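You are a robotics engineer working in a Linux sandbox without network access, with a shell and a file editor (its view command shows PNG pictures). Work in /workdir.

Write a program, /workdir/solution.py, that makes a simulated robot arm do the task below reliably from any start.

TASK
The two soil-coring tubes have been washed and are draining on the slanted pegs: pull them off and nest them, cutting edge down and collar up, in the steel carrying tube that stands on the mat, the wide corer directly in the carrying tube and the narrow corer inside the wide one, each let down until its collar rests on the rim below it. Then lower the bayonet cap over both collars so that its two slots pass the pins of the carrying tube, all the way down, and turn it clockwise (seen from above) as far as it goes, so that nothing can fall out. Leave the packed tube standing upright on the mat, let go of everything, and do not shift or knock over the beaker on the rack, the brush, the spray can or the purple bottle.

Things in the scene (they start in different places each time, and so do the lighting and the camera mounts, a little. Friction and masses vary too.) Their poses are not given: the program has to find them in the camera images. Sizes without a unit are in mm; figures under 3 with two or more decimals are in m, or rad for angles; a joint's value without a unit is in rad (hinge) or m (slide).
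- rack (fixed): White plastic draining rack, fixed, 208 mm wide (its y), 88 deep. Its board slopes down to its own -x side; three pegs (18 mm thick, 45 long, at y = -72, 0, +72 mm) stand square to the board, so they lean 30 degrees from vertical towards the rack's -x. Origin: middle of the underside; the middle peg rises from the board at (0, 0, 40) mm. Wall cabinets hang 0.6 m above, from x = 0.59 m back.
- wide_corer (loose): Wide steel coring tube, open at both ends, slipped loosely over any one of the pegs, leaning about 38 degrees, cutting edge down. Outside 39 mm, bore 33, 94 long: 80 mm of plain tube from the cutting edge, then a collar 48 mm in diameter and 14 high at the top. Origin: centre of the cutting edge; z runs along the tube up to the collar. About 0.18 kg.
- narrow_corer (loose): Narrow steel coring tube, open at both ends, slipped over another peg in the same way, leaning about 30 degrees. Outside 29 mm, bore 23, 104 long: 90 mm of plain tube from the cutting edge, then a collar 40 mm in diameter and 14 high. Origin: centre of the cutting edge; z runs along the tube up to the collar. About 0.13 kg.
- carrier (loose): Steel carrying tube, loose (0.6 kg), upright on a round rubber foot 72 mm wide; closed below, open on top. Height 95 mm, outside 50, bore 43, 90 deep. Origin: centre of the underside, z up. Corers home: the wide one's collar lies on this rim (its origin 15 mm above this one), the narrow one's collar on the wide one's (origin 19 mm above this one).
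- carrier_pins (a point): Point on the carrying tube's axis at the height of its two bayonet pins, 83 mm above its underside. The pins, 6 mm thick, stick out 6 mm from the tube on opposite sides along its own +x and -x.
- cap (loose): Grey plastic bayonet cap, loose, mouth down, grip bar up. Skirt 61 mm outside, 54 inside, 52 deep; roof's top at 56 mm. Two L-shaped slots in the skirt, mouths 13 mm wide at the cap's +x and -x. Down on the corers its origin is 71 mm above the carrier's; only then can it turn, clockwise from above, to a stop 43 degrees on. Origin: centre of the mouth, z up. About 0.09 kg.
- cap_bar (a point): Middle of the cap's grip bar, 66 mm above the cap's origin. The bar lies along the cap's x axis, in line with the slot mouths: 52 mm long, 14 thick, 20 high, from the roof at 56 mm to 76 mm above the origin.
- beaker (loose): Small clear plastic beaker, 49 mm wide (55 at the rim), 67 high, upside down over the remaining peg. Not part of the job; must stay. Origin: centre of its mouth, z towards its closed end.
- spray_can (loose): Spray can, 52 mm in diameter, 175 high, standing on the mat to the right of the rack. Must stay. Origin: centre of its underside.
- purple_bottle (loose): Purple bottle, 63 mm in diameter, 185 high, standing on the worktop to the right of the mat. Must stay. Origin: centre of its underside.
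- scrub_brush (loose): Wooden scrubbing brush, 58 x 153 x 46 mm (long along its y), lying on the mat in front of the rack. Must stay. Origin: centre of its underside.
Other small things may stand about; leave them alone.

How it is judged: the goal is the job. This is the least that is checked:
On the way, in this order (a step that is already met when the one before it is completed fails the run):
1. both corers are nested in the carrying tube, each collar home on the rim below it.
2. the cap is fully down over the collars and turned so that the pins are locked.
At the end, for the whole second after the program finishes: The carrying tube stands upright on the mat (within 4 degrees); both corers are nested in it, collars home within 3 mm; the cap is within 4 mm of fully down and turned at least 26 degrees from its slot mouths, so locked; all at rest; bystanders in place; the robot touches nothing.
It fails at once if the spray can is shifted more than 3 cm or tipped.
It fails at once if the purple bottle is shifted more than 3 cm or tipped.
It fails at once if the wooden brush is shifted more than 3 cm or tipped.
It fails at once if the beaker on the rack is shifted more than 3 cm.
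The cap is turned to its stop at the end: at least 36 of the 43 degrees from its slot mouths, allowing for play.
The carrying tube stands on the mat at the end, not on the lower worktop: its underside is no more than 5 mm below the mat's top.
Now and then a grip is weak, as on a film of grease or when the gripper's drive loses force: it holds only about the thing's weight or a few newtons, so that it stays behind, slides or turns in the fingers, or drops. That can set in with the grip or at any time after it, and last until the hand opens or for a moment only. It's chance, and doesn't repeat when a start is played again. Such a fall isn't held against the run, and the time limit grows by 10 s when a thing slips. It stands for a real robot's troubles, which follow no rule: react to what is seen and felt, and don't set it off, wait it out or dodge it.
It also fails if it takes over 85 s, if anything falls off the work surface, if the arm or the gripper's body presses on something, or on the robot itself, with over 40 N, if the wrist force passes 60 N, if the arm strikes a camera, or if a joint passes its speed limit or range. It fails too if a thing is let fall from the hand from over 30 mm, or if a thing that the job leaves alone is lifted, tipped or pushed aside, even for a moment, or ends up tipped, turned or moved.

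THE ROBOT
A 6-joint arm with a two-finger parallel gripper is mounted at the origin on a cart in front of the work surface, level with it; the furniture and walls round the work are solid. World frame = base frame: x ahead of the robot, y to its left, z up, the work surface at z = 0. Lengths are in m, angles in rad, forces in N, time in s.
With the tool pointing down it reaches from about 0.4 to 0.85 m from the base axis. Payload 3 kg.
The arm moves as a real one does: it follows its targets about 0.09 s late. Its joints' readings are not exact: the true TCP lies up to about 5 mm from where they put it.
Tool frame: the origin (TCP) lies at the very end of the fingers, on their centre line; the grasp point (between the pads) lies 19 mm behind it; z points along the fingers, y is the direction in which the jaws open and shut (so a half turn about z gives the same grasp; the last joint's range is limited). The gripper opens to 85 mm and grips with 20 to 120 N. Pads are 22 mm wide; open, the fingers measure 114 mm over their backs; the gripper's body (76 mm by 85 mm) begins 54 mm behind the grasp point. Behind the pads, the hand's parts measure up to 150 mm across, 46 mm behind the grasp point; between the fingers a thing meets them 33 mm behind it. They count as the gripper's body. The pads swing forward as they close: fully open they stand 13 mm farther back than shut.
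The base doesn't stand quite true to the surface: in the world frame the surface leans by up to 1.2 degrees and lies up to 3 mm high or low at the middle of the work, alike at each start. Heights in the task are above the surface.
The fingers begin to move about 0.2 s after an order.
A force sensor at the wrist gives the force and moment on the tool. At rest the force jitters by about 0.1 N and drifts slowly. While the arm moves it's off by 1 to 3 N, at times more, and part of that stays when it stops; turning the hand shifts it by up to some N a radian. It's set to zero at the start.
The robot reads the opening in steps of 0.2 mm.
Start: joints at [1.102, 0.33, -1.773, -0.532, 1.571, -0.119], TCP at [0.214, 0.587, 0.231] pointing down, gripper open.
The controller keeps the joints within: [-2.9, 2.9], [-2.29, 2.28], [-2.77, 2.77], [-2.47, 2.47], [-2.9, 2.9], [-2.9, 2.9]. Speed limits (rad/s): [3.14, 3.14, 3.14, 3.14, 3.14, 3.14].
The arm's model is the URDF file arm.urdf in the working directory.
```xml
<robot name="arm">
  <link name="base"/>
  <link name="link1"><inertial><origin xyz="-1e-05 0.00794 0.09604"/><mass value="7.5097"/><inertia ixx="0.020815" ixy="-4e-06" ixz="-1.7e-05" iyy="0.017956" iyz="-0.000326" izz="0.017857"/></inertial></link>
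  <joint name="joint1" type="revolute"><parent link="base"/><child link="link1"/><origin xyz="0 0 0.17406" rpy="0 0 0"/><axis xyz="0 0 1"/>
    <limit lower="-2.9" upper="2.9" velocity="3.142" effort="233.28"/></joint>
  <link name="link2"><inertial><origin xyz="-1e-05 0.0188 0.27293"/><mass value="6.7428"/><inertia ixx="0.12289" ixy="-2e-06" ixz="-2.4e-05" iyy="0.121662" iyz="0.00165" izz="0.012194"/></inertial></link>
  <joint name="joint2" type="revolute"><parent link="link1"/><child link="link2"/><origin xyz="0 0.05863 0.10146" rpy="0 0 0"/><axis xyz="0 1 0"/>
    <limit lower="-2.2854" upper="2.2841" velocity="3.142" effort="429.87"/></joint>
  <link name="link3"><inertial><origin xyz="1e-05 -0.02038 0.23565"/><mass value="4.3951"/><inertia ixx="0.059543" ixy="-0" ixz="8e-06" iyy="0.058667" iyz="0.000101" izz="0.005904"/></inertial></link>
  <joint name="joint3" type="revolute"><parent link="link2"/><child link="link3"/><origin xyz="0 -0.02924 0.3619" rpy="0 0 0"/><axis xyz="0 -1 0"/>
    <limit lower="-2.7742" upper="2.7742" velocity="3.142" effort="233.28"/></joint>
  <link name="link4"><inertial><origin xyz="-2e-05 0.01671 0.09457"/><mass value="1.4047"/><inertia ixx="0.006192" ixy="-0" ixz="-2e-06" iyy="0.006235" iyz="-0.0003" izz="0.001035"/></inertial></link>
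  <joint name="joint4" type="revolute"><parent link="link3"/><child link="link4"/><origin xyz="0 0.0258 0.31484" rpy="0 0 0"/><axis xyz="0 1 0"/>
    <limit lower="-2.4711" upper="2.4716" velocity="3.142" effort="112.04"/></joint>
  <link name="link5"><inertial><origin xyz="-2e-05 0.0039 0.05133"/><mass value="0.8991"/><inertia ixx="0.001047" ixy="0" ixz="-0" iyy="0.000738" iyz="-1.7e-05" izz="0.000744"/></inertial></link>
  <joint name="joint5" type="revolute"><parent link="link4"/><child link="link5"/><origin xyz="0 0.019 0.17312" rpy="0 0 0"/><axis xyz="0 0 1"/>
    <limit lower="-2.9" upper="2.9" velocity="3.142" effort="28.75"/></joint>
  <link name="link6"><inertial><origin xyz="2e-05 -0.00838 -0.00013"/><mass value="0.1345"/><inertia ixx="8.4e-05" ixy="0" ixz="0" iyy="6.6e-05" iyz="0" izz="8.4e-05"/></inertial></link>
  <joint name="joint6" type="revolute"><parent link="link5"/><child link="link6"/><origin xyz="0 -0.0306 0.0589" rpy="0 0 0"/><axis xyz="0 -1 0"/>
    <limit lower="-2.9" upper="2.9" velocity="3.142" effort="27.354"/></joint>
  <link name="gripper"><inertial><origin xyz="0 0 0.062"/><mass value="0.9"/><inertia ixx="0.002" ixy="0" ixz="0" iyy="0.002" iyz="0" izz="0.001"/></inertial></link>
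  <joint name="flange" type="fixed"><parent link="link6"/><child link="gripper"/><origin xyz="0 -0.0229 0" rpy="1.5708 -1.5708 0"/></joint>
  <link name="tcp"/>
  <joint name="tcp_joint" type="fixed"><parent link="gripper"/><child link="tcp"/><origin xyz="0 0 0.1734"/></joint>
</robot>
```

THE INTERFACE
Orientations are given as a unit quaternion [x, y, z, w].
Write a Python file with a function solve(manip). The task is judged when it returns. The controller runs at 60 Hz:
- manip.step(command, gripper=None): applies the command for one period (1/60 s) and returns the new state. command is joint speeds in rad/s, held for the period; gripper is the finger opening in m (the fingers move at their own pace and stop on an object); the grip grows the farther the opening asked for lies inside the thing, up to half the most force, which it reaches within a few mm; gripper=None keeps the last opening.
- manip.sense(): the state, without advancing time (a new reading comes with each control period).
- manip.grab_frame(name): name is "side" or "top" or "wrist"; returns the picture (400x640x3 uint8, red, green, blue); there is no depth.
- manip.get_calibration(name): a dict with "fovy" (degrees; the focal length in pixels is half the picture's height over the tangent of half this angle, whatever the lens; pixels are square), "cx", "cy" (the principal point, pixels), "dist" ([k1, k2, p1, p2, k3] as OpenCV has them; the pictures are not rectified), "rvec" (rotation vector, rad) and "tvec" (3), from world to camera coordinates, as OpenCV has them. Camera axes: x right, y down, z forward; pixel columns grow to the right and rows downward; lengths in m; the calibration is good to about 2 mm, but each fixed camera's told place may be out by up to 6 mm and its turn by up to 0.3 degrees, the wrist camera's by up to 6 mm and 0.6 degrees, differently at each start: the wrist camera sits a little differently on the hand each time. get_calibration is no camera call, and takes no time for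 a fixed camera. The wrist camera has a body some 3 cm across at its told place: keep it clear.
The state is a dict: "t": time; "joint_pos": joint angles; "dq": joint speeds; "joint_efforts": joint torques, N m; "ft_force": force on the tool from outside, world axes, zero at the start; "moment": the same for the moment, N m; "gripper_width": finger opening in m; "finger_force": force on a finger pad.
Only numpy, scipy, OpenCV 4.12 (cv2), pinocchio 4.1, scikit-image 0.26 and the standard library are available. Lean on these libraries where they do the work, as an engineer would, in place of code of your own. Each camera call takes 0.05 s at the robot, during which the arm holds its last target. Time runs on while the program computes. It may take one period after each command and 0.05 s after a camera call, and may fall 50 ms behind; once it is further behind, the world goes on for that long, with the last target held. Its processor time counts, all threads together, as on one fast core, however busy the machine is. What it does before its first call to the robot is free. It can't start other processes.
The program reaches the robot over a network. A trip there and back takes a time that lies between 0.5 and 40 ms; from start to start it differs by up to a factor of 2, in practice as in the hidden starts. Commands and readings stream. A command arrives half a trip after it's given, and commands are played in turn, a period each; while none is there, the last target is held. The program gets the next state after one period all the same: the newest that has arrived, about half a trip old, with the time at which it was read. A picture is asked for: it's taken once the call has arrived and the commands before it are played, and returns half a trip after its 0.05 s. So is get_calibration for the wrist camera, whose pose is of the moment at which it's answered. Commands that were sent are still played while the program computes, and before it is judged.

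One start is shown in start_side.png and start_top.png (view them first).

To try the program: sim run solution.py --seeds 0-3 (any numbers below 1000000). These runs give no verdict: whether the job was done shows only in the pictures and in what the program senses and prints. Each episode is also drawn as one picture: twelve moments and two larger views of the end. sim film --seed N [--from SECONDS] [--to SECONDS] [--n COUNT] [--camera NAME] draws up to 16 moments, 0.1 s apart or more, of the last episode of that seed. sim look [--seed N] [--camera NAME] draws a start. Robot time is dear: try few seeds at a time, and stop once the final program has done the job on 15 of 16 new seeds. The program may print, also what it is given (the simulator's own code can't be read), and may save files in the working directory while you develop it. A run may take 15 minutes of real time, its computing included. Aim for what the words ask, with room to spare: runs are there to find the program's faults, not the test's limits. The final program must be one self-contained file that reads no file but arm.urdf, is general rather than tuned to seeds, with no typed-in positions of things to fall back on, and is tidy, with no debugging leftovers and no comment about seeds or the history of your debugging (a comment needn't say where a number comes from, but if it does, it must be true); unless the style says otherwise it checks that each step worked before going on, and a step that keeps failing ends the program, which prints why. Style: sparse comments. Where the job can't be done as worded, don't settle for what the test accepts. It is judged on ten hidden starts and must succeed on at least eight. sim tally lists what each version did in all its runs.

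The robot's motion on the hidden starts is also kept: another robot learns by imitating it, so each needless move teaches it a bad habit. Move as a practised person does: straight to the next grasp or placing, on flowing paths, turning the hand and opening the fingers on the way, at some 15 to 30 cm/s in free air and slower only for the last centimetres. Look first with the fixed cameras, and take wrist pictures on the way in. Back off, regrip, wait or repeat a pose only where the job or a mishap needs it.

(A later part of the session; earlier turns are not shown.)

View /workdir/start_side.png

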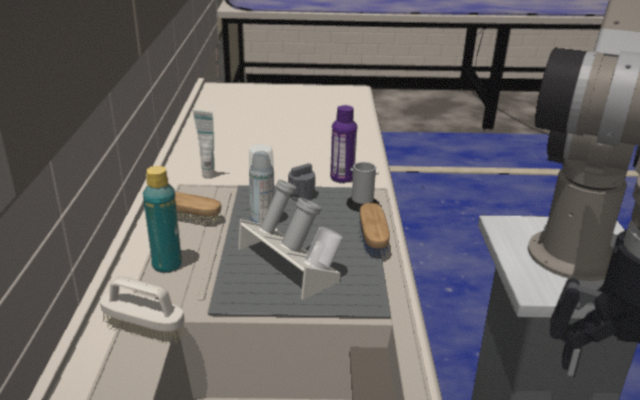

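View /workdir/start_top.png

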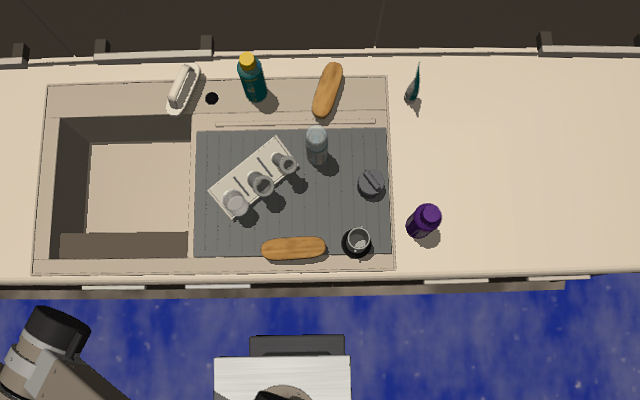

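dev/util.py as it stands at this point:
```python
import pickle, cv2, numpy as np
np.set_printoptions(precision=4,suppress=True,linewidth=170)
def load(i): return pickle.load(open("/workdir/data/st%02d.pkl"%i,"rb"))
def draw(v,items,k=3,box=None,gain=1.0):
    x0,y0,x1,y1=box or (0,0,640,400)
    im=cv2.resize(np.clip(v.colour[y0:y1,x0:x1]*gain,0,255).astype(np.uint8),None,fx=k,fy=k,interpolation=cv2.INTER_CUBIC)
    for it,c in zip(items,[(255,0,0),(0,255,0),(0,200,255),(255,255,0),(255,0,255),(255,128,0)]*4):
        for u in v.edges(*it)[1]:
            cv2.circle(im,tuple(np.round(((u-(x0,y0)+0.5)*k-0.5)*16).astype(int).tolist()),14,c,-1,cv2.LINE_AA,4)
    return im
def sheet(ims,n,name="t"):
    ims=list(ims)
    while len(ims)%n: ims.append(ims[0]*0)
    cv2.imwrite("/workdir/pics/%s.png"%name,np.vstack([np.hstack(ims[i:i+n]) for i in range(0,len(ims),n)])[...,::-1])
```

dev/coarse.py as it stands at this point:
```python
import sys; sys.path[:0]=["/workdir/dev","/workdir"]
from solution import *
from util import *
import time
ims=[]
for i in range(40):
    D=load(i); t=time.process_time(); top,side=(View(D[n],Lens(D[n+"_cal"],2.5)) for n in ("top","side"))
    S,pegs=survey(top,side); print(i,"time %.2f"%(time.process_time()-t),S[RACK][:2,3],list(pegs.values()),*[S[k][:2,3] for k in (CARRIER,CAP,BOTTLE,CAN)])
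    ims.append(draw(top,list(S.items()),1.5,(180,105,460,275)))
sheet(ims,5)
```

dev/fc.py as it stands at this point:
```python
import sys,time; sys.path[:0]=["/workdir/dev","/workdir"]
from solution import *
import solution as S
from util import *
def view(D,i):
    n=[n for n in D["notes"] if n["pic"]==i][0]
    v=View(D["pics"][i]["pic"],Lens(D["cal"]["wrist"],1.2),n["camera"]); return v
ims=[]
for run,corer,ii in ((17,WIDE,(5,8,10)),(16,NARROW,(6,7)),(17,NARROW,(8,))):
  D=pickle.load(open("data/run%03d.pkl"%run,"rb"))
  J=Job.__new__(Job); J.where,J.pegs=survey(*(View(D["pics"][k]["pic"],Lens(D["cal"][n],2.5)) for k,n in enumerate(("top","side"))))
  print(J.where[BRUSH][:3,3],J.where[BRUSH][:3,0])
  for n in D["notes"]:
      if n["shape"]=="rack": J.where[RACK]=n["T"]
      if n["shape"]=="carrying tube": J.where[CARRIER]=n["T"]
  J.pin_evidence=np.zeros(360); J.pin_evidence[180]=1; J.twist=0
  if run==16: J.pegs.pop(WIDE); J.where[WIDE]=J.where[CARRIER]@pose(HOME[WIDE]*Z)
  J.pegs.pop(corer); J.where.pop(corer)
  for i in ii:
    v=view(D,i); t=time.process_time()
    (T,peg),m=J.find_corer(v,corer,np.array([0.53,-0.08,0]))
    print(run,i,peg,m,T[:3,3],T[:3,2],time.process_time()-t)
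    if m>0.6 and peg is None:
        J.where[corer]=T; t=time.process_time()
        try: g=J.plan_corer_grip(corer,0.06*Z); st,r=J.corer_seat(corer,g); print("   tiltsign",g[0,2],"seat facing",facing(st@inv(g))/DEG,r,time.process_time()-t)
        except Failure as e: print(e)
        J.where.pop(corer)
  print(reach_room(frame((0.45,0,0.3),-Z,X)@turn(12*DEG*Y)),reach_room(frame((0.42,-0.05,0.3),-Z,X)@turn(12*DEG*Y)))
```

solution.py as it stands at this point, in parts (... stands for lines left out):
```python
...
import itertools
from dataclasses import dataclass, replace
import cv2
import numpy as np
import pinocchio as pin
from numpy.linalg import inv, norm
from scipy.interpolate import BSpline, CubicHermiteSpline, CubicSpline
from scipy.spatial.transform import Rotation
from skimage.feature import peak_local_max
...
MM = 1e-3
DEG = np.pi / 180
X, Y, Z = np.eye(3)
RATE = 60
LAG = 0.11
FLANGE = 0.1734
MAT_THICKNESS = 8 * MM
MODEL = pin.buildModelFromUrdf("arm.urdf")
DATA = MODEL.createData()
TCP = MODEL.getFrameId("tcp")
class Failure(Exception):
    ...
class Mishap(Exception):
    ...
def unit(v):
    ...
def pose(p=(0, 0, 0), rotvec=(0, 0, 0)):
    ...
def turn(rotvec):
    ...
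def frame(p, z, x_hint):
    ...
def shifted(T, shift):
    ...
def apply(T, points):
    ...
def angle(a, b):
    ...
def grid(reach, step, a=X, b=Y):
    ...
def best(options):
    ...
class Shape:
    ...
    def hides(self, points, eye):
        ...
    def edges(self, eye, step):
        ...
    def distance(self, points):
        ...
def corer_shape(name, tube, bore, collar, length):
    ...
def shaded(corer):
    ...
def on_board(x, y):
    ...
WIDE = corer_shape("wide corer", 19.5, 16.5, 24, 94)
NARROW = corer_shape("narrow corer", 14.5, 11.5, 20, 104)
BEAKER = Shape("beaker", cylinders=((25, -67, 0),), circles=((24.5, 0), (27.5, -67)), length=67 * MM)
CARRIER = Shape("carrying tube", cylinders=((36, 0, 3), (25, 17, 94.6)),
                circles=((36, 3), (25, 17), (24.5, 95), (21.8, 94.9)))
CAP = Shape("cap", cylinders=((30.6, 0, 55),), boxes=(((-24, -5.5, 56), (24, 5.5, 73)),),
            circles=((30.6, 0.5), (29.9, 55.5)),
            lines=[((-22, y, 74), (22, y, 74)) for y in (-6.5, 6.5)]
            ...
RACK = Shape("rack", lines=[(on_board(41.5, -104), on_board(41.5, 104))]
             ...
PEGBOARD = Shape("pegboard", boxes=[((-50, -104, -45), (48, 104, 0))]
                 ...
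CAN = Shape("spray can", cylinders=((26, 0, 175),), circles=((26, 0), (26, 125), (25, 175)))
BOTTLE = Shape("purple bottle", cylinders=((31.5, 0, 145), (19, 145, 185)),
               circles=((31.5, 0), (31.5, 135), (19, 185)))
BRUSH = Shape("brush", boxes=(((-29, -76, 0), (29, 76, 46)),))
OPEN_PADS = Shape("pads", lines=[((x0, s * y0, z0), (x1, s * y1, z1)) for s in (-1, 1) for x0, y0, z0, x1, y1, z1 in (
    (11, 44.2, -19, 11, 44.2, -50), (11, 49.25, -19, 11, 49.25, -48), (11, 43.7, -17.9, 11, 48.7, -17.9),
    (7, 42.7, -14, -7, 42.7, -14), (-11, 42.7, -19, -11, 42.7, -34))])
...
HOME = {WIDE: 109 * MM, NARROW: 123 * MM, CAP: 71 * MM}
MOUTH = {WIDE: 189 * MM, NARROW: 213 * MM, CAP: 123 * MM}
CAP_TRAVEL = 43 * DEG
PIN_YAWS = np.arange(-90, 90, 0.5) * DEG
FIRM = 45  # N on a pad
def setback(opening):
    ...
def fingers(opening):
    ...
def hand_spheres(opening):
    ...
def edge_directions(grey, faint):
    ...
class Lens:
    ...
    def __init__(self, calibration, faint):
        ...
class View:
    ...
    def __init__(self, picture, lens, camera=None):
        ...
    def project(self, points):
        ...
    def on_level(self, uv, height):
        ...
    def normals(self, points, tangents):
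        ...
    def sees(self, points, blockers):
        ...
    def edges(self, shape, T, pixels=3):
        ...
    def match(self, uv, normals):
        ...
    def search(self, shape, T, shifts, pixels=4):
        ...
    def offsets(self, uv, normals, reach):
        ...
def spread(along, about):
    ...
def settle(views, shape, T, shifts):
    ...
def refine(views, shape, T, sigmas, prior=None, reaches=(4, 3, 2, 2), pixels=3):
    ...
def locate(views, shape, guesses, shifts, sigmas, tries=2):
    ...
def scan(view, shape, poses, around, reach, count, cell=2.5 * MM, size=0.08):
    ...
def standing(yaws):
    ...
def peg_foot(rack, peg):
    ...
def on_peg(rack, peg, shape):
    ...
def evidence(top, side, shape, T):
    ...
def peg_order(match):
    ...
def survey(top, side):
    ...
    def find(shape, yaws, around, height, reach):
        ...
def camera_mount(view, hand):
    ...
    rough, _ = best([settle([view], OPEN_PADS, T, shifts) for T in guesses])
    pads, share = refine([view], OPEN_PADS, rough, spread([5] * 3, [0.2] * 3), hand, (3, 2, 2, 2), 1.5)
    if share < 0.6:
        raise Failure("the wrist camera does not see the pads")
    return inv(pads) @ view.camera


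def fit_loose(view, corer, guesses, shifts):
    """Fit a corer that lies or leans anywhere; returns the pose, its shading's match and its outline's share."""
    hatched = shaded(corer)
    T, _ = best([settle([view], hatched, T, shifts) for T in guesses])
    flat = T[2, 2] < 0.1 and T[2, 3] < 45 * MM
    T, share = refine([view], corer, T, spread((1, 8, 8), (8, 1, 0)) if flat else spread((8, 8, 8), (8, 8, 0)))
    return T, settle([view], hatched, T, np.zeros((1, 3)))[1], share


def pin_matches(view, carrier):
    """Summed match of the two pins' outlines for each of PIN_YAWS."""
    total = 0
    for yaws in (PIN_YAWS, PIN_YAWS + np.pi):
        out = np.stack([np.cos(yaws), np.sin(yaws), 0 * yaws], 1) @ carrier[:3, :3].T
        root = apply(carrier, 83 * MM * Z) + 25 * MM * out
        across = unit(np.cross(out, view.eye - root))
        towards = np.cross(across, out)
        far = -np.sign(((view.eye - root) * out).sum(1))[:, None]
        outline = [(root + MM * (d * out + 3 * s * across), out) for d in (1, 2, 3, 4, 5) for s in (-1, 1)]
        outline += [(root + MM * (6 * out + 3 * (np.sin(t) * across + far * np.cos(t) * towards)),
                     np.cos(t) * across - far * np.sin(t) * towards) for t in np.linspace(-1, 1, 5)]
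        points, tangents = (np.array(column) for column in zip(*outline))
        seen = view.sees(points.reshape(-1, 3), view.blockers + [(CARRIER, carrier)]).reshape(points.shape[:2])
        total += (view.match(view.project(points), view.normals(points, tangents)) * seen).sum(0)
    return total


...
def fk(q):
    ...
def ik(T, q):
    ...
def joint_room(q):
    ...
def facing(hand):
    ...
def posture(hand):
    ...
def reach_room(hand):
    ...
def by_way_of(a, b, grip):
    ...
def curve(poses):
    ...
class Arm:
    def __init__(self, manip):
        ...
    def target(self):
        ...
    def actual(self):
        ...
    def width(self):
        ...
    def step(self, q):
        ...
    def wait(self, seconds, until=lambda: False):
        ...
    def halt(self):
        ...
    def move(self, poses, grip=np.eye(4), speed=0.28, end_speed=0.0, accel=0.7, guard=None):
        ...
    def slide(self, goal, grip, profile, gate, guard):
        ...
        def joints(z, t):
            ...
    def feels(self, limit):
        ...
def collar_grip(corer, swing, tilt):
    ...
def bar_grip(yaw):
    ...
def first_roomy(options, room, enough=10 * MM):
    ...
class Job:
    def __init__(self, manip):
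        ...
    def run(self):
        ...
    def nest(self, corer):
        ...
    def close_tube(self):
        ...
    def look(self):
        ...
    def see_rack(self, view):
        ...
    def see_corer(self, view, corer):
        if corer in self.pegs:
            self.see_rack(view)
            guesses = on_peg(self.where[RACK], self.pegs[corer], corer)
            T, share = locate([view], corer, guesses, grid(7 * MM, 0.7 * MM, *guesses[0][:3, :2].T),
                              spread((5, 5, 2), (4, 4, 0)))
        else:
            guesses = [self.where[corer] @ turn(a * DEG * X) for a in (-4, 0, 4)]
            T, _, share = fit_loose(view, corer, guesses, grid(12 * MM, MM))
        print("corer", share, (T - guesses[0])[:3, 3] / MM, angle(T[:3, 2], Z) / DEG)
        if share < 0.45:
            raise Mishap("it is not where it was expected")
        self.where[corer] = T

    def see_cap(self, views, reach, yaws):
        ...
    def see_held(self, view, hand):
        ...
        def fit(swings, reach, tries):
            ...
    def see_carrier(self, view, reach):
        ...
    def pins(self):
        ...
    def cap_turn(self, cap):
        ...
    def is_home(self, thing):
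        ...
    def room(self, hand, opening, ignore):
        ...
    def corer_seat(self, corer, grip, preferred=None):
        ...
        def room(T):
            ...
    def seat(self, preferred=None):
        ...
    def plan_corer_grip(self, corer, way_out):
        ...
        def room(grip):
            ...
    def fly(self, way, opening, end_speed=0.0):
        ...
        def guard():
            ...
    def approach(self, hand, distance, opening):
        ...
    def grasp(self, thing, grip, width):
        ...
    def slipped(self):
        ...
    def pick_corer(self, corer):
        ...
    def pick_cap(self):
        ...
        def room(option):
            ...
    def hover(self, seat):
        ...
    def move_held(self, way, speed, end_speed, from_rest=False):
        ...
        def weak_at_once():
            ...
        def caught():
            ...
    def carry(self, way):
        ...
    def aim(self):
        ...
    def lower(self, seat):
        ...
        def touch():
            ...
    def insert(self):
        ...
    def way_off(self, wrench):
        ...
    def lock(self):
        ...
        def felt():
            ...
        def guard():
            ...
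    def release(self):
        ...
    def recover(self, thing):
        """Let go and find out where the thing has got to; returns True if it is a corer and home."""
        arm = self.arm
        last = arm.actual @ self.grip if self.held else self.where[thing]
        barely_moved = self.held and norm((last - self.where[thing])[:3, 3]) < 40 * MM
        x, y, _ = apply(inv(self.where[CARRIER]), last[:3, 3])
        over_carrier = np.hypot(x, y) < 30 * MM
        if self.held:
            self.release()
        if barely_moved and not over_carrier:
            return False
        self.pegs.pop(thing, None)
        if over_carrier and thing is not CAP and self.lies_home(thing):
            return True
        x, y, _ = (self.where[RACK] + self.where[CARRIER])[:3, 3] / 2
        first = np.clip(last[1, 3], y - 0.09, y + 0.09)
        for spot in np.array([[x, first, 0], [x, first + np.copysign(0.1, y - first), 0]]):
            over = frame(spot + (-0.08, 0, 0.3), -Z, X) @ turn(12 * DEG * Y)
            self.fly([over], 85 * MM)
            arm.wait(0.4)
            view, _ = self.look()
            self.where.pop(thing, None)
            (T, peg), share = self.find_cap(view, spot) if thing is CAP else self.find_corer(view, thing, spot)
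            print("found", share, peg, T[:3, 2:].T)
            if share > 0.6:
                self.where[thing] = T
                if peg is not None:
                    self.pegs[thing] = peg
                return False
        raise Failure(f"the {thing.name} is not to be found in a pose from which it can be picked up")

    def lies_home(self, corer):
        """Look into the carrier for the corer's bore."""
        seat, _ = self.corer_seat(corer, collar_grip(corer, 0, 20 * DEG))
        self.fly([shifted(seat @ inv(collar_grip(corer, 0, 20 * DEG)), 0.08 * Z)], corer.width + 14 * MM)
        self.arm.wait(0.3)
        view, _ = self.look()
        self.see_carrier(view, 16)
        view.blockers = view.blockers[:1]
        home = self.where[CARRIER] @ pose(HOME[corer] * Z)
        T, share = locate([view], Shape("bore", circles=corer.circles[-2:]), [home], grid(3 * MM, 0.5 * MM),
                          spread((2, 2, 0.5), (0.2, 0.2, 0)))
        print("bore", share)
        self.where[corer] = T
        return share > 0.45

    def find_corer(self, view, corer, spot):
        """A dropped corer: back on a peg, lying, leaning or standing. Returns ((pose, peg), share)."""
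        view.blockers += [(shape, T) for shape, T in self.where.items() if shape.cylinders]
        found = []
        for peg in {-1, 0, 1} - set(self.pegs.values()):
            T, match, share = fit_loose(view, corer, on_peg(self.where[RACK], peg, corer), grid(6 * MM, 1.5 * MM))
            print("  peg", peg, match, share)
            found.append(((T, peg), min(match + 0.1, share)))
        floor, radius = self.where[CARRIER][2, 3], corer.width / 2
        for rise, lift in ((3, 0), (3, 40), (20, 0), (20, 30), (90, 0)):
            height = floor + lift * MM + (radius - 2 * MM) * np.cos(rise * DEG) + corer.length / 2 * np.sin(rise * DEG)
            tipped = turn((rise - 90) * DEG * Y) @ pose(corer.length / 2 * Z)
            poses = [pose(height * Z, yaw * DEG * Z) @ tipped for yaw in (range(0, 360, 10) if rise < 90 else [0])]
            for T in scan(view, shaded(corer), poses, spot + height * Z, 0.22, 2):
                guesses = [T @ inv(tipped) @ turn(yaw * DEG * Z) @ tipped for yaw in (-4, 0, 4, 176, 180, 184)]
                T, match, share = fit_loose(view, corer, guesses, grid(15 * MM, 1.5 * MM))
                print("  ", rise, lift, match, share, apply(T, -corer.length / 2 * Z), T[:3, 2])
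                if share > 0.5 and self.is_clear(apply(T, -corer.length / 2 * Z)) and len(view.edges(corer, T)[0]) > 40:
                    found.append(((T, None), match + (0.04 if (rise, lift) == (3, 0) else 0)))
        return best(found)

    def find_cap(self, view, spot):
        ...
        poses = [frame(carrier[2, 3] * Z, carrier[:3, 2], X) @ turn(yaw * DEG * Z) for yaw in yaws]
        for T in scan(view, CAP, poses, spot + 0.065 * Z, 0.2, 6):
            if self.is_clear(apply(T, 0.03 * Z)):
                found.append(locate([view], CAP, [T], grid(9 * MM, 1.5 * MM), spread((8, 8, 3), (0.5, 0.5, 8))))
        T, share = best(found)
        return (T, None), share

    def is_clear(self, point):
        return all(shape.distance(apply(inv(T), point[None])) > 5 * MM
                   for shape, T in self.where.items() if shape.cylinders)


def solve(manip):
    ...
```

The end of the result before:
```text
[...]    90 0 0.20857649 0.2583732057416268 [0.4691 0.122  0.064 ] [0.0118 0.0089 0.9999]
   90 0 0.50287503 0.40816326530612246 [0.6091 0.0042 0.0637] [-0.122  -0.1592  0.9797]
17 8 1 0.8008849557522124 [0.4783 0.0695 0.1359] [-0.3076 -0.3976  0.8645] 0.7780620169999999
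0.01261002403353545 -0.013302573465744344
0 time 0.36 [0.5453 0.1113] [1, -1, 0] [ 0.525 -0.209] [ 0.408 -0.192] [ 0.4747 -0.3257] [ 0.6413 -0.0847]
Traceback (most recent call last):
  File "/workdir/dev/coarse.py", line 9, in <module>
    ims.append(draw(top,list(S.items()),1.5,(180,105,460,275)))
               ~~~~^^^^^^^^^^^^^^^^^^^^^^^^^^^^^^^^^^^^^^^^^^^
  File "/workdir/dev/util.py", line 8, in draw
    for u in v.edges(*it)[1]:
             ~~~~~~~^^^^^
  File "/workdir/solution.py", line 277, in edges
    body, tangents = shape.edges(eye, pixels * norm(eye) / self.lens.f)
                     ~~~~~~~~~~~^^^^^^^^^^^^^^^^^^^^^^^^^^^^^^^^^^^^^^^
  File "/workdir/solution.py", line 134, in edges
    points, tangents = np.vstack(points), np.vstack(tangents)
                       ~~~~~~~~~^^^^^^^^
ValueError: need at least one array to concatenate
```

```bash
cd /workdir && python - <<'E'
s=open("solution.py").read()
def rep(a,b):
    global s
    assert s.count(a)==1,(s.count(a),a)
    s=s.replace(a,b)
a=s.index('def fit_loose'); b=s.index('def pin_matches(')
s=s[:a]+'''def fit_loose(views, corer, guesses, shifts, tries=1):
    """Fit a corer that may lie, lean or stand; returns the pose and the share of its outline that was found."""
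    hatched, fits = shaded(corer), []
    for T, _ in sorted((settle(views, hatched, T, shifts) for T in guesses), key=lambda option: -option[1])[:tries]:
        flat = T[2, 2] < 0.1 and T[2, 3] < 45 * MM
        T, share = refine(views, corer, T, spread((2, 8, 8), (8, 1.5, 0)) if flat else spread((8, 8, 8), (8, 8, 0)))
        fits.append(((T, share), share + settle(views, hatched, T, grid(0, MM))[1] + 0.08 * flat))
    return best(fits)[0]


'''+s[b:]
rep("T, _, share = fit_loose(view, corer, guesses","T, share = fit_loose([view], corer, guesses")
a=s.index('        x, y, _ = (self.where[RACK] + self.where[CARRIER])'); b=s.index('    def lies_home')
s=s[:a]+'''        middle = (self.where[RACK] + self.where[CARRIER])[:3, 3] / 2 * [1, 1, 0]
        views, side = [], np.copysign(0.06, last[1, 3] - middle[1])
        for y in (side, -side):
            self.fly([frame(middle + (-0.06, y, 0.3), -Z, X) @ turn(8 * DEG * Y)], 85 * MM)
            arm.wait(0.3)
            views.append(self.look()[0])
        self.where.pop(thing)
        for view in views:
            view.blockers += [(shape, T) for shape, T in self.where.items() if shape.cylinders]
        self.where[thing] = self.find_cap(views, middle) if thing is CAP else self.find_corer(views, thing, middle)
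        print("found", self.where[thing][:3, 2:].T)
        return False

'''+s[b:]
a=s.index('    def find_corer'); b=s.index('    def is_clear')
s=s[:a]+'''    def find_corer(self, views, corer, middle):
        """The pose of a dropped corer: back on a peg, standing, lying or leaning."""
        for peg in {-1, 0, 1} - set(self.pegs.values()):
            T, share = fit_loose(views, corer, on_peg(self.where[RACK], peg, corer), grid(6 * MM, 1.5 * MM))
            print("  peg", peg, share)
            if share > 0.55:
                self.pegs[corer] = peg
                return T

        def tipped(yaw, rise):
            """Its pose about its middle, and the height at which that rests on the mat."""
            height = corer.cylinders[0][0] * MM * np.cos(rise * DEG) + corer.length / 2 * np.sin(rise * DEG)
            T = turn(yaw * DEG * Z) @ turn((rise - 90) * DEG * Y) @ pose(corer.length / 2 * Z)
            return T, self.where[CARRIER][2, 3] + height

        hatched, sightings = shaded(corer), []
        for view, (rise, yaws) in itertools.product(views, ((3, range(0, 360, 10)), (90, [0]))):
            up = tipped(0, rise)[1] * Z
            for T in scan(view, hatched, [shifted(tipped(yaw, rise)[0], up) for yaw in yaws], middle + up, 0.25, 4):
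                T, match = best([settle([view], hatched, T @ turn(a * DEG * X), grid(7.5 * MM, 1.5 * MM)) for a in (-4, 0, 4)])
                if self.is_clear(apply(T, -corer.length / 2 * Z)) and len(view.edges(corer, T)[0]) > 40:
                    sightings.append(((view, T), match))
        print("  ", np.round(sorted(m for _, m in sightings), 2))
        sighting, match = best(sightings + [(None, 0)])
        if match < 0.58:
            raise Failure(f"the {corer.name} is not to be found")
        view, T = sighting
        if T[2, 2] > 0.9:
            return fit_loose(views, corer, [T], grid(6 * MM, 1.5 * MM))[0]
        # Either end may be the collar, and it may be propped up anywhere along the line of sight.
        ray, yaw, guesses = apply(T, -corer.length / 2 * Z) - view.eye, np.arctan2(-T[1, 2], -T[0, 2]) / DEG, []
        for half, rise, lift in itertools.product((0, 180), (3, 18, 33), (0, 15, 30, 45)):
            about, height = tipped(yaw + half, rise)
            guesses.append(shifted(about, view.eye + ray * (height + lift * MM - view.eye[2]) / ray[2]))
        T, share = fit_loose(views, corer, guesses, grid(15 * MM, 1.5 * MM), 8)
        print("  share", share)
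        return T

    def find_cap(self, views, middle):
        """The pose of a dropped cap: on the carrier, or standing on the mat."""
        carrier, yaws = self.where[CARRIER], range(-90, 90, 10)
        guesses = [carrier @ pose(HOME[CAP] * Z + above * MM * Z, yaw * DEG * Z) for above in (0, 15) for yaw in yaws]
        found = [locate(views, CAP, guesses, grid(4 * MM, MM), spread((4, 4, 4), (2, 2, 8)), tries=4)]
        poses = [frame(carrier[2, 3] * Z, carrier[:3, 2], X) @ turn(yaw * DEG * Z) for yaw in yaws]
        for view in views:
            for T in scan(view, CAP, poses, middle + 0.065 * Z, 0.25, 6):
                if self.is_clear(apply(T, 0.03 * Z)):
                    found.append(locate(views, CAP, [T], grid(9 * MM, 1.5 * MM), spread((8, 8, 3), (0.5, 0.5, 8))))
        T, share = best(found)
        print("  ", np.round(sorted(m for _, m in found), 2))
        if share < 0.5:
            raise Failure("the cap is not to be found standing upright")
        return T

'''+s[b:]
open("solution.py","w").write(s)
E
sed -i 's/list(S.items())/[i for i in S.items() if i[0] is not BRUSH]/' dev/coarse.py
cat > dev/fc.py <<'E'
import sys,time; sys.path[:0]=["/workdir/dev","/workdir"]
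from solution import *
import solution as S
from util import *
def view(D,i):
    n=[n for n in D["notes"] if n["pic"]==i][0]
    v=View(D["pics"][i]["pic"],Lens(D["cal"]["wrist"],1.2),n["camera"]); v.blockers=[(fingers(0.085),fk(np.array(D["pics"][i]["after"]["joint_pos"])))]; return v
ims=[]
for run,corer,ii in ((17,WIDE,((5,8),(8,10),(5,7),(10,11))),(16,NARROW,((6,7),)),(17,NARROW,((8,10),))):
  D=pickle.load(open("data/run%03d.pkl"%run,"rb"))
  J=Job.__new__(Job); J.where,J.pegs=survey(*(View(D["pics"][k]["pic"],Lens(D["cal"][n],2.5)) for k,n in enumerate(("top","side"))))
  for n in D["notes"]:
      if n["shape"]=="rack": J.where[RACK]=n["T"]
      if n["shape"]=="carrying tube": J.where[CARRIER]=n["T"]
  J.pin_evidence=np.zeros(360); J.pin_evidence[180]=1; J.twist=0
  if run==16: J.pegs.pop(WIDE); J.where[WIDE]=J.where[CARRIER]@pose(HOME[WIDE]*Z)
  J.pegs.pop(corer); J.where.pop(corer)
  for i in ii:
    v=[view(D,k) for k in i]; t=time.process_time()
    for w in v: w.blockers += [(shape, T) for shape, T in J.where.items() if shape.cylinders]
    T=J.find_corer(v,corer,np.array([0.53,-0.05,0]))
    print(run,i,T[:3,3],T[:3,2],time.process_time()-t)
    if corer not in J.pegs:
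        J.where[corer]=T; t=time.process_time()
        try: g=J.plan_corer_grip(corer,0.06*Z); st,r=J.corer_seat(corer,g); print("   tiltsign",g[0,2],"seat facing",facing(st@inv(g))/DEG,r,time.process_time()-t)
        except Failure as e: print(e)
        J.where.pop(corer)
print([reach_room(frame((x,0,0.3),-Z,X)@turn(8*DEG*Y)) for x in (0.42,0.44,0.46)])
E
python dev/fc.py; python dev/coarse.py > /tmp/new.txt;  cp solution.py /tmp/cur.py; mkdir -p /tmp/old/dev; cat dev/coarse.py; tail -42 /tmp/new.txt
```

```text
  peg 0 0.2072892938496583
   [0.13 0.15 0.16 0.34 0.44 0.49 0.58 0.76 0.77]
  share 0.4918918918918919
17 (5, 8) [ 0.5172 -0.0406  0.0323] [-0.0571  0.9965  0.0611] 1.1220550169999999
grip 59.99999999999999 -86.71818604791358 -0.0023002609246492974
   tiltsign -0.8660254037844386 seat facing 85.00524472353466 -0.0073002609246492975 0.25258961000000024
  peg 0 0.21532846715328466
   [-0.06  0.15  0.17  0.39  0.41  0.41  0.43  0.49  0.64  0.76]
  share 0.7351351351351352
17 (8, 10) [ 0.5236 -0.0395  0.0319] [-0.0391  0.9962  0.0777] 0.9918643649999996
grip 59.99999999999999 -87.74312612098066 -0.0023002609246492974
   tiltsign -0.8660254037844386 seat facing 85.00524472353466 -0.0073002609246492975 0.21429441999999987
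  peg 0 0.20754716981132076
   [-0.04  0.13  0.16  0.23  0.32  0.34  0.44  0.48  0.49  0.53  0.58  0.77  0.77]
  share 0.7005988023952096
17 (5, 7) [ 0.5242 -0.0391  0.0323] [-0.0535  0.9972  0.0516] 0.9989458180000006
grip 59.99999999999999 -86.92571836415466 -0.0023002609246492974
   tiltsign -0.8660254037844386 seat facing 85.00524472353466 -0.0073002609246492975 0.2335189289999997
  peg 0 0.2423146473779385
   [-0.06  0.14  0.17  0.39  0.41  0.41  0.43  0.46  0.54  0.64  0.76]
  share 0.7081081081081081
17 (10, 11) [ 0.5241 -0.0395  0.0329] [-0.0479  0.9973  0.0554] 0.976663533
grip 59.99999999999999 -87.2461620606363 -0.0023002609246492974
   tiltsign -0.8660254037844386 seat facing 85.00524472353466 -0.0073002609246492975 0.2029299120000001
  peg 0 0.25
  peg -1 0.2540415704387991
   [0.   0.11 0.32 0.48 0.49 0.49 0.52 0.53 0.54 0.79]
  share 0.7972972972972973
16 (6, 7) [ 0.4053 -0.1781  0.0296] [ 0.1007 -0.994   0.0427] 0.6481370680000005
grip 80.0 95.78275119343434 -0.008098326023258256
there is no room to grasp the narrow corer
  peg 1 0.7412280701754386
17 (8, 10) [0.4783 0.0695 0.1359] [-0.3072 -0.3985  0.8642] 0.018562198000000585
[np.float64(-0.0038287741335705228), np.float64(0.015438901184512022), np.float64(0.03489026649891852)]
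import sys; sys.path[:0]=["/workdir/dev","/workdir"]
from solution import *
from util import *
import time
ims=[]
for i in range(40):
    D=load(i); t=time.process_time(); top,side=(View(D[n],Lens(D[n+"_cal"],2.5)) for n in ("top","side"))
    S,pegs=survey(top,side); print(i,"time %.2f"%(time.process_time()-t),S[RACK][:2,3],list(pegs.values()),*[S[k][:2,3] for k in (CARRIER,CAP,BOTTLE,CAN)])
    ims.append(draw(top,[i for i in S.items() if i[0] is not BRUSH],1.5,(180,105,460,275)))
sheet(ims,5)
0 time 0.34 [0.5453 0.1113] [1, -1, 0] [ 0.525 -0.209] [ 0.408 -0.192] [ 0.4747 -0.3257] [ 0.6413 -0.0847]
1 time 0.35 [0.5598 0.0684] [-1, 0, 1] [ 0.41   -0.1725] [ 0.54  -0.234] [ 0.522  -0.3269] [ 0.6383 -0.1006]
2 time 0.34 [0.5424 0.072 ] [1, 0, -1] [ 0.418 -0.188] [ 0.5395 -0.222 ] [ 0.5252 -0.3337] [ 0.6434 -0.0995]
3 time 0.36 [0.528  0.0614] [0, -1, 1] [ 0.5325 -0.239 ] [ 0.428  -0.2185] [ 0.5306 -0.3402] [ 0.6265 -0.0961]
4 time 0.35 [0.5624 0.0957] [0, 1, -1] [ 0.42   -0.2065] [ 0.5235 -0.1935] [ 0.5378 -0.3245] [ 0.6179 -0.0953]
5 time 0.35 [0.5643 0.0813] [-1, 1, 0] [ 0.5325 -0.1825] [ 0.404  -0.1665] [ 0.5407 -0.3288] [ 0.6138 -0.0962]
6 time 0.34 [0.5508 0.0702] [0, 1, -1] [ 0.4225 -0.1815] [ 0.55  -0.204] [ 0.5396 -0.3349] [ 0.6318 -0.0933]
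7 time 0.35 [0.5561 0.1032] [-1, 1, 0] [ 0.4175 -0.194 ] [ 0.5435 -0.1625] [ 0.545  -0.3262] [ 0.6181 -0.1028]
8 time 0.35 [0.5749 0.0703] [0, 1, -1] [ 0.5375 -0.18  ] [ 0.431  -0.1775] [ 0.5127 -0.322 ] [ 0.6394 -0.0897]
9 time 0.35 [0.5399 0.1045] [-1, 0, 1] [ 0.5375 -0.191 ] [ 0.424 -0.206] [ 0.4911 -0.3298] [ 0.6259 -0.108 ]
10 time 0.35 [0.5712 0.0664] [1, 0, -1] [ 0.422 -0.223] [ 0.546 -0.218] [ 0.5103 -0.3271] [ 0.6462 -0.0961]
11 time 0.35 [0.5222 0.0803] [1, 0, -1] [ 0.5395 -0.22  ] [ 0.412  -0.2015] [ 0.5301 -0.3345] [ 0.6207 -0.0957]
12 time 0.35 [0.5367 0.1084] [-1, 1, 0] [ 0.4125 -0.199 ] [ 0.531  -0.2215] [ 0.5379 -0.3266] [ 0.6402 -0.1001]
13 time 0.32 [0.5716 0.1022] [-1, 0, 1] [ 0.5415 -0.215 ] [ 0.4175 -0.1915] [ 0.5134 -0.3225] [ 0.6351 -0.0928]
14 time 0.33 [0.5567 0.1015] [-1, 0, 1] [ 0.536 -0.165] [ 0.4055 -0.173 ] [ 0.5089 -0.3287] [ 0.6427 -0.0895]
15 time 0.33 [0.5216 0.0822] [-1, 1, 0] [ 0.5445 -0.167 ] [ 0.4095 -0.172 ] [ 0.4707 -0.3276] [ 0.6351 -0.0888]
16 time 0.34 [0.5461 0.0851] [-1, 0, 1] [ 0.536 -0.205] [ 0.4015 -0.18  ] [ 0.4747 -0.3323] [ 0.6251 -0.0899]
17 time 0.35 [0.5522 0.0708] [1, -1, 0] [ 0.534 -0.171] [ 0.4175 -0.1915] [ 0.5224 -0.325 ] [ 0.6267 -0.0992]
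18 time 0.33 [0.5203 0.0944] [0, 1, -1] [ 0.53   -0.1765] [ 0.4215 -0.1685] [ 0.5328 -0.3328] [ 0.6283 -0.1066]
19 time 0.33 [0.5684 0.0932] [-1, 1, 0] [ 0.4225 -0.214 ] [ 0.5375 -0.2015] [ 0.4973 -0.3284] [ 0.6319 -0.0928]
20 time 0.33 [0.54   0.0793] [1, -1, 0] [ 0.5375 -0.226 ] [ 0.4045 -0.2295] [ 0.5461 -0.3313] [ 0.627  -0.0907]
21 time 0.33 [0.5645 0.1097] [-1, 0, 1] [ 0.54  -0.225] [ 0.4265 -0.2015] [ 0.479  -0.3122] [ 0.633  -0.0953]
22 time 0.32 [0.5326 0.0952] [-1, 0, 1] [ 0.5265 -0.2075] [ 0.4105 -0.185 ] [ 0.4594 -0.3228] [ 0.6311 -0.0823]
23 time 0.33 [0.5357 0.0722] [0, 1, -1] [ 0.5315 -0.234 ] [ 0.4035 -0.184 ] [ 0.4779 -0.3293] [ 0.6177 -0.1013]
24 time 0.34 [0.5341 0.0833] [1, 0, -1] [ 0.5225 -0.18  ] [ 0.4125 -0.225 ] [ 0.4536 -0.3199] [ 0.6201 -0.0957]
25 time 0.35 [0.5603 0.0644] [1, 0, -1] [ 0.4165 -0.229 ] [ 0.52   -0.2215] [ 0.4671 -0.3271] [ 0.6248 -0.0881]
26 time 0.34 [0.561  0.0684] [1, 0, -1] [ 0.415 -0.21 ] [ 0.55   -0.2045] [ 0.5439 -0.3227] [ 0.633  -0.0956]
27 time 0.34 [0.5487 0.072 ] [-1, 1, 0] [ 0.5325 -0.2185] [ 0.424  -0.1685] [ 0.4914 -0.3316] [ 0.6232 -0.108 ]
28 time 0.32 [0.5438 0.0973] [-1, 1, 0] [ 0.425  -0.2265] [ 0.54   -0.1865] [ 0.5075 -0.3209] [ 0.6173 -0.0852]
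29 time 0.34 [0.5276 0.0723] [-1, 1, 0] [ 0.526  -0.1835] [ 0.403 -0.221] [ 0.4905 -0.3366] [ 0.6221 -0.0992]
30 time 0.34 [0.526  0.0519] [1, -1, 0] [ 0.411  -0.1925] [ 0.531  -0.2085] [ 0.4535 -0.332 ] [ 0.6325 -0.0996]
31 time 0.32 [0.5416 0.0616] [1, 0, -1] [ 0.406 -0.183] [ 0.5335 -0.1755] [ 0.5028 -0.3269] [ 0.6301 -0.0959]
32 time 0.34 [0.563  0.0792] [1, -1, 0] [ 0.411  -0.1915] [ 0.546 -0.205] [ 0.5363 -0.3256] [ 0.6275 -0.0868]
33 time 0.33 [0.5496 0.0805] [1, -1, 0] [ 0.545  -0.2275] [ 0.412 -0.201] [ 0.5052 -0.3346] [ 0.6306 -0.0945]
34 time 0.33 [0.5638 0.0915] [0, -1, 1] [ 0.424 -0.219] [ 0.533 -0.209] [ 0.4576 -0.3227] [ 0.6498 -0.091 ]
35 time 0.33 [0.5762 0.0588] [1, 0, -1] [ 0.42   -0.2255] [ 0.5335 -0.1775] [ 0.4721 -0.3246] [ 0.6372 -0.0942]
36 time 0.33 [0.5424 0.0688] [1, -1, 0] [ 0.4025 -0.2115] [ 0.5275 -0.171 ] [ 0.4678 -0.3232] [ 0.6359 -0.0872]
37 time 0.33 [0.5605 0.0848] [-1, 1, 0] [ 0.409  -0.2105] [ 0.5425 -0.1865] [ 0.4753 -0.3298] [ 0.6405 -0.0937]
38 time 0.33 [0.5464 0.1111] [-1, 1, 0] [ 0.544  -0.1625] [ 0.424  -0.1865] [ 0.5506 -0.3232] [ 0.6324 -0.0849]
39 time 0.34 [0.5288 0.0723] [1, -1, 0] [ 0.4135 -0.194 ] [ 0.541  -0.2275] [ 0.5366 -0.3336] [ 0.6408 -0.1017]
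```

```bash
cd /workdir && sed 's/from solution import \*/from v_before_flank import *; BRUSH=None/' dev/coarse.py > /tmp/coarse_old.py && python /tmp/coarse_old.py > /tmp/old.txt; diff <(cut -d' ' -f4- /tmp/old.txt) <(cut -d' ' -f4- /tmp/new.txt) | head -20
cat > dev/ly.py <<'E'
import sys,time; sys.path[:0]=["/workdir/dev","/workdir"]
from solution import *
from util import *
for run in (17,12):
  D=pickle.load(open("data/run%03d.pkl"%run,"rb"))
  J=Job.__new__(Job); J.where,J.pegs=survey(*(View(D["pics"][k]["pic"],Lens(D["cal"][n],2.5)) for k,n in enumerate(("top","side"))))
  J.pin_evidence=np.zeros(360); J.pin_evidence[180]=1; J.twist=0
  J.pegs.pop(WIDE); print(J.where[CARRIER][:3,3])
  J.where[WIDE]=frame((0.524,-0.0395,0.032),np.array([-0.05,1,0.055]),Z)
  for tilt in (30,40,50,60,70,80,90,-30,-40,-50,-60,-70,-80,-90):
    g=collar_grip(WIDE,0 if tilt>0 else 180,tilt*DEG); hand=J.where[WIDE]@inv(g)
    up=J.where[CARRIER]@pose(HOME[WIDE]*Z)
    H=[up@turn((y*DEG-facing(up@inv(g)))*Z)@inv(g) for y in range(-180,180,30)]
    print(tilt,"pick %3d reach %3d"%(1e3*J.room(hand,0.062,(WIDE,)),1e3*reach_room(hand)),"seat",np.int32([1e3*min(J.room(h,0.062,(WIDE,CARRIER)),reach_room(shifted(h,0.13*Z))) for h in H]).clip(-99))
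E
python dev/ly.py
```

```text
[ 0.5375 -0.18    0.008 ]
30 pick -28 reach  37 seat [ 20  22  10 -40  16  16  10 -16 -30   8  22 -21]
40 pick -24 reach  49 seat [  0  14  -4 -53  11  17  -1 -17 -38  -1  19 -22]
50 pick -11 reach  48 seat [-45   3 -21 -48   0  20 -10 -35 -33  -7 -31 -61]
60 pick   2 reach  46 seat [-99  -6 -29 -57 -13 -99 -99 -56 -43 -10 -90 -99]
70 pick   9 reach  44 seat [-99 -66 -40 -57 -99 -99 -99 -59 -43 -11 -99 -99]
80 pick  17 reach  44 seat [-99 -99 -42 -67 -99 -99 -99 -99 -41 -67 -99 -99]
90 pick  16 reach  46 seat [-99 -99 -41 -99 -99 -99 -99 -99 -40 -99 -99 -99]
-30 pick -189 reach -189 seat [  4   5   8   8  22  23  31  22  15  10  14 -24]
-40 pick -188 reach -188 seat [ -1 -14  -9  -1  19  -9   0  14  -4 -12   8 -24]
-50 pick -182 reach -182 seat [-10 -35 -29  -7 -31 -61 -45   3 -21 -35   0 -25]
-60 pick -174 reach -174 seat [-99 -56 -43 -10 -90 -99 -99  -6 -29 -49 -13 -99]
-70 pick -167 reach -167 seat [-99 -59 -43 -11 -99 -99 -99 -66 -40 -54 -99 -99]
-80 pick -160 reach -160 seat [-99 -99 -41 -67 -99 -99 -99 -99 -42 -67 -99 -99]
-90 pick -152 reach -152 seat [-99 -99 -40 -99 -99 -99 -99 -99 -41 -99 -99 -99]
[ 0.42   -0.2065  0.008 ]
30 pick -23 reach  37 seat [ -3  10  32  44  10 -21  38  31  34  16  -1 -39]
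40 pick -19 reach  49 seat [-33   7  37  31  -2 -30  31  19  38  17 -33 -56]
50 pick -14 reach  48 seat [-58   5  44  19 -13 -46  19  11  39  16 -55 -78]
60 pick  -4 reach  46 seat [-76   0  40  10 -35 -47  10 -18  33   4 -99 -99]
70 pick   6 reach  44 seat [-99   0  31   5 -39 -47   5 -40  27 -49 -99 -99]
80 pick  18 reach  44 seat [-99  -9  26   3 -46 -99   0 -50  26 -99 -99 -99]
90 pick   5 reach  46 seat [-99 -99  11   2 -99 -99 -99 -54  11 -99 -99 -99]
-30 pick -189 reach -189 seat [ 15  50  34  16  -1 -21  -3  10  32  42   1 -35]
-40 pick -188 reach -188 seat [  8  46  38  17 -33 -56 -33   7  37  31  -3 -34]
-50 pick -182 reach -182 seat [  1  13  43  16 -55 -78 -58   5  44  19 -13 -33]
-60 pick -174 reach -174 seat [ -5 -18  33   4 -99 -99 -76   0  40   9 -35 -35]
-70 pick -167 reach -167 seat [-13 -40  27 -49 -99 -99 -99   0  25  -2 -39 -39]
-80 pick -160 reach -160 seat [-21 -50  15 -99 -99 -99 -99  -9   0 -15 -46 -99]
-90 pick -152 reach -152 seat [-99 -54 -29 -99 -99 -99 -99 -99 -29 -29 -99 -99]
```

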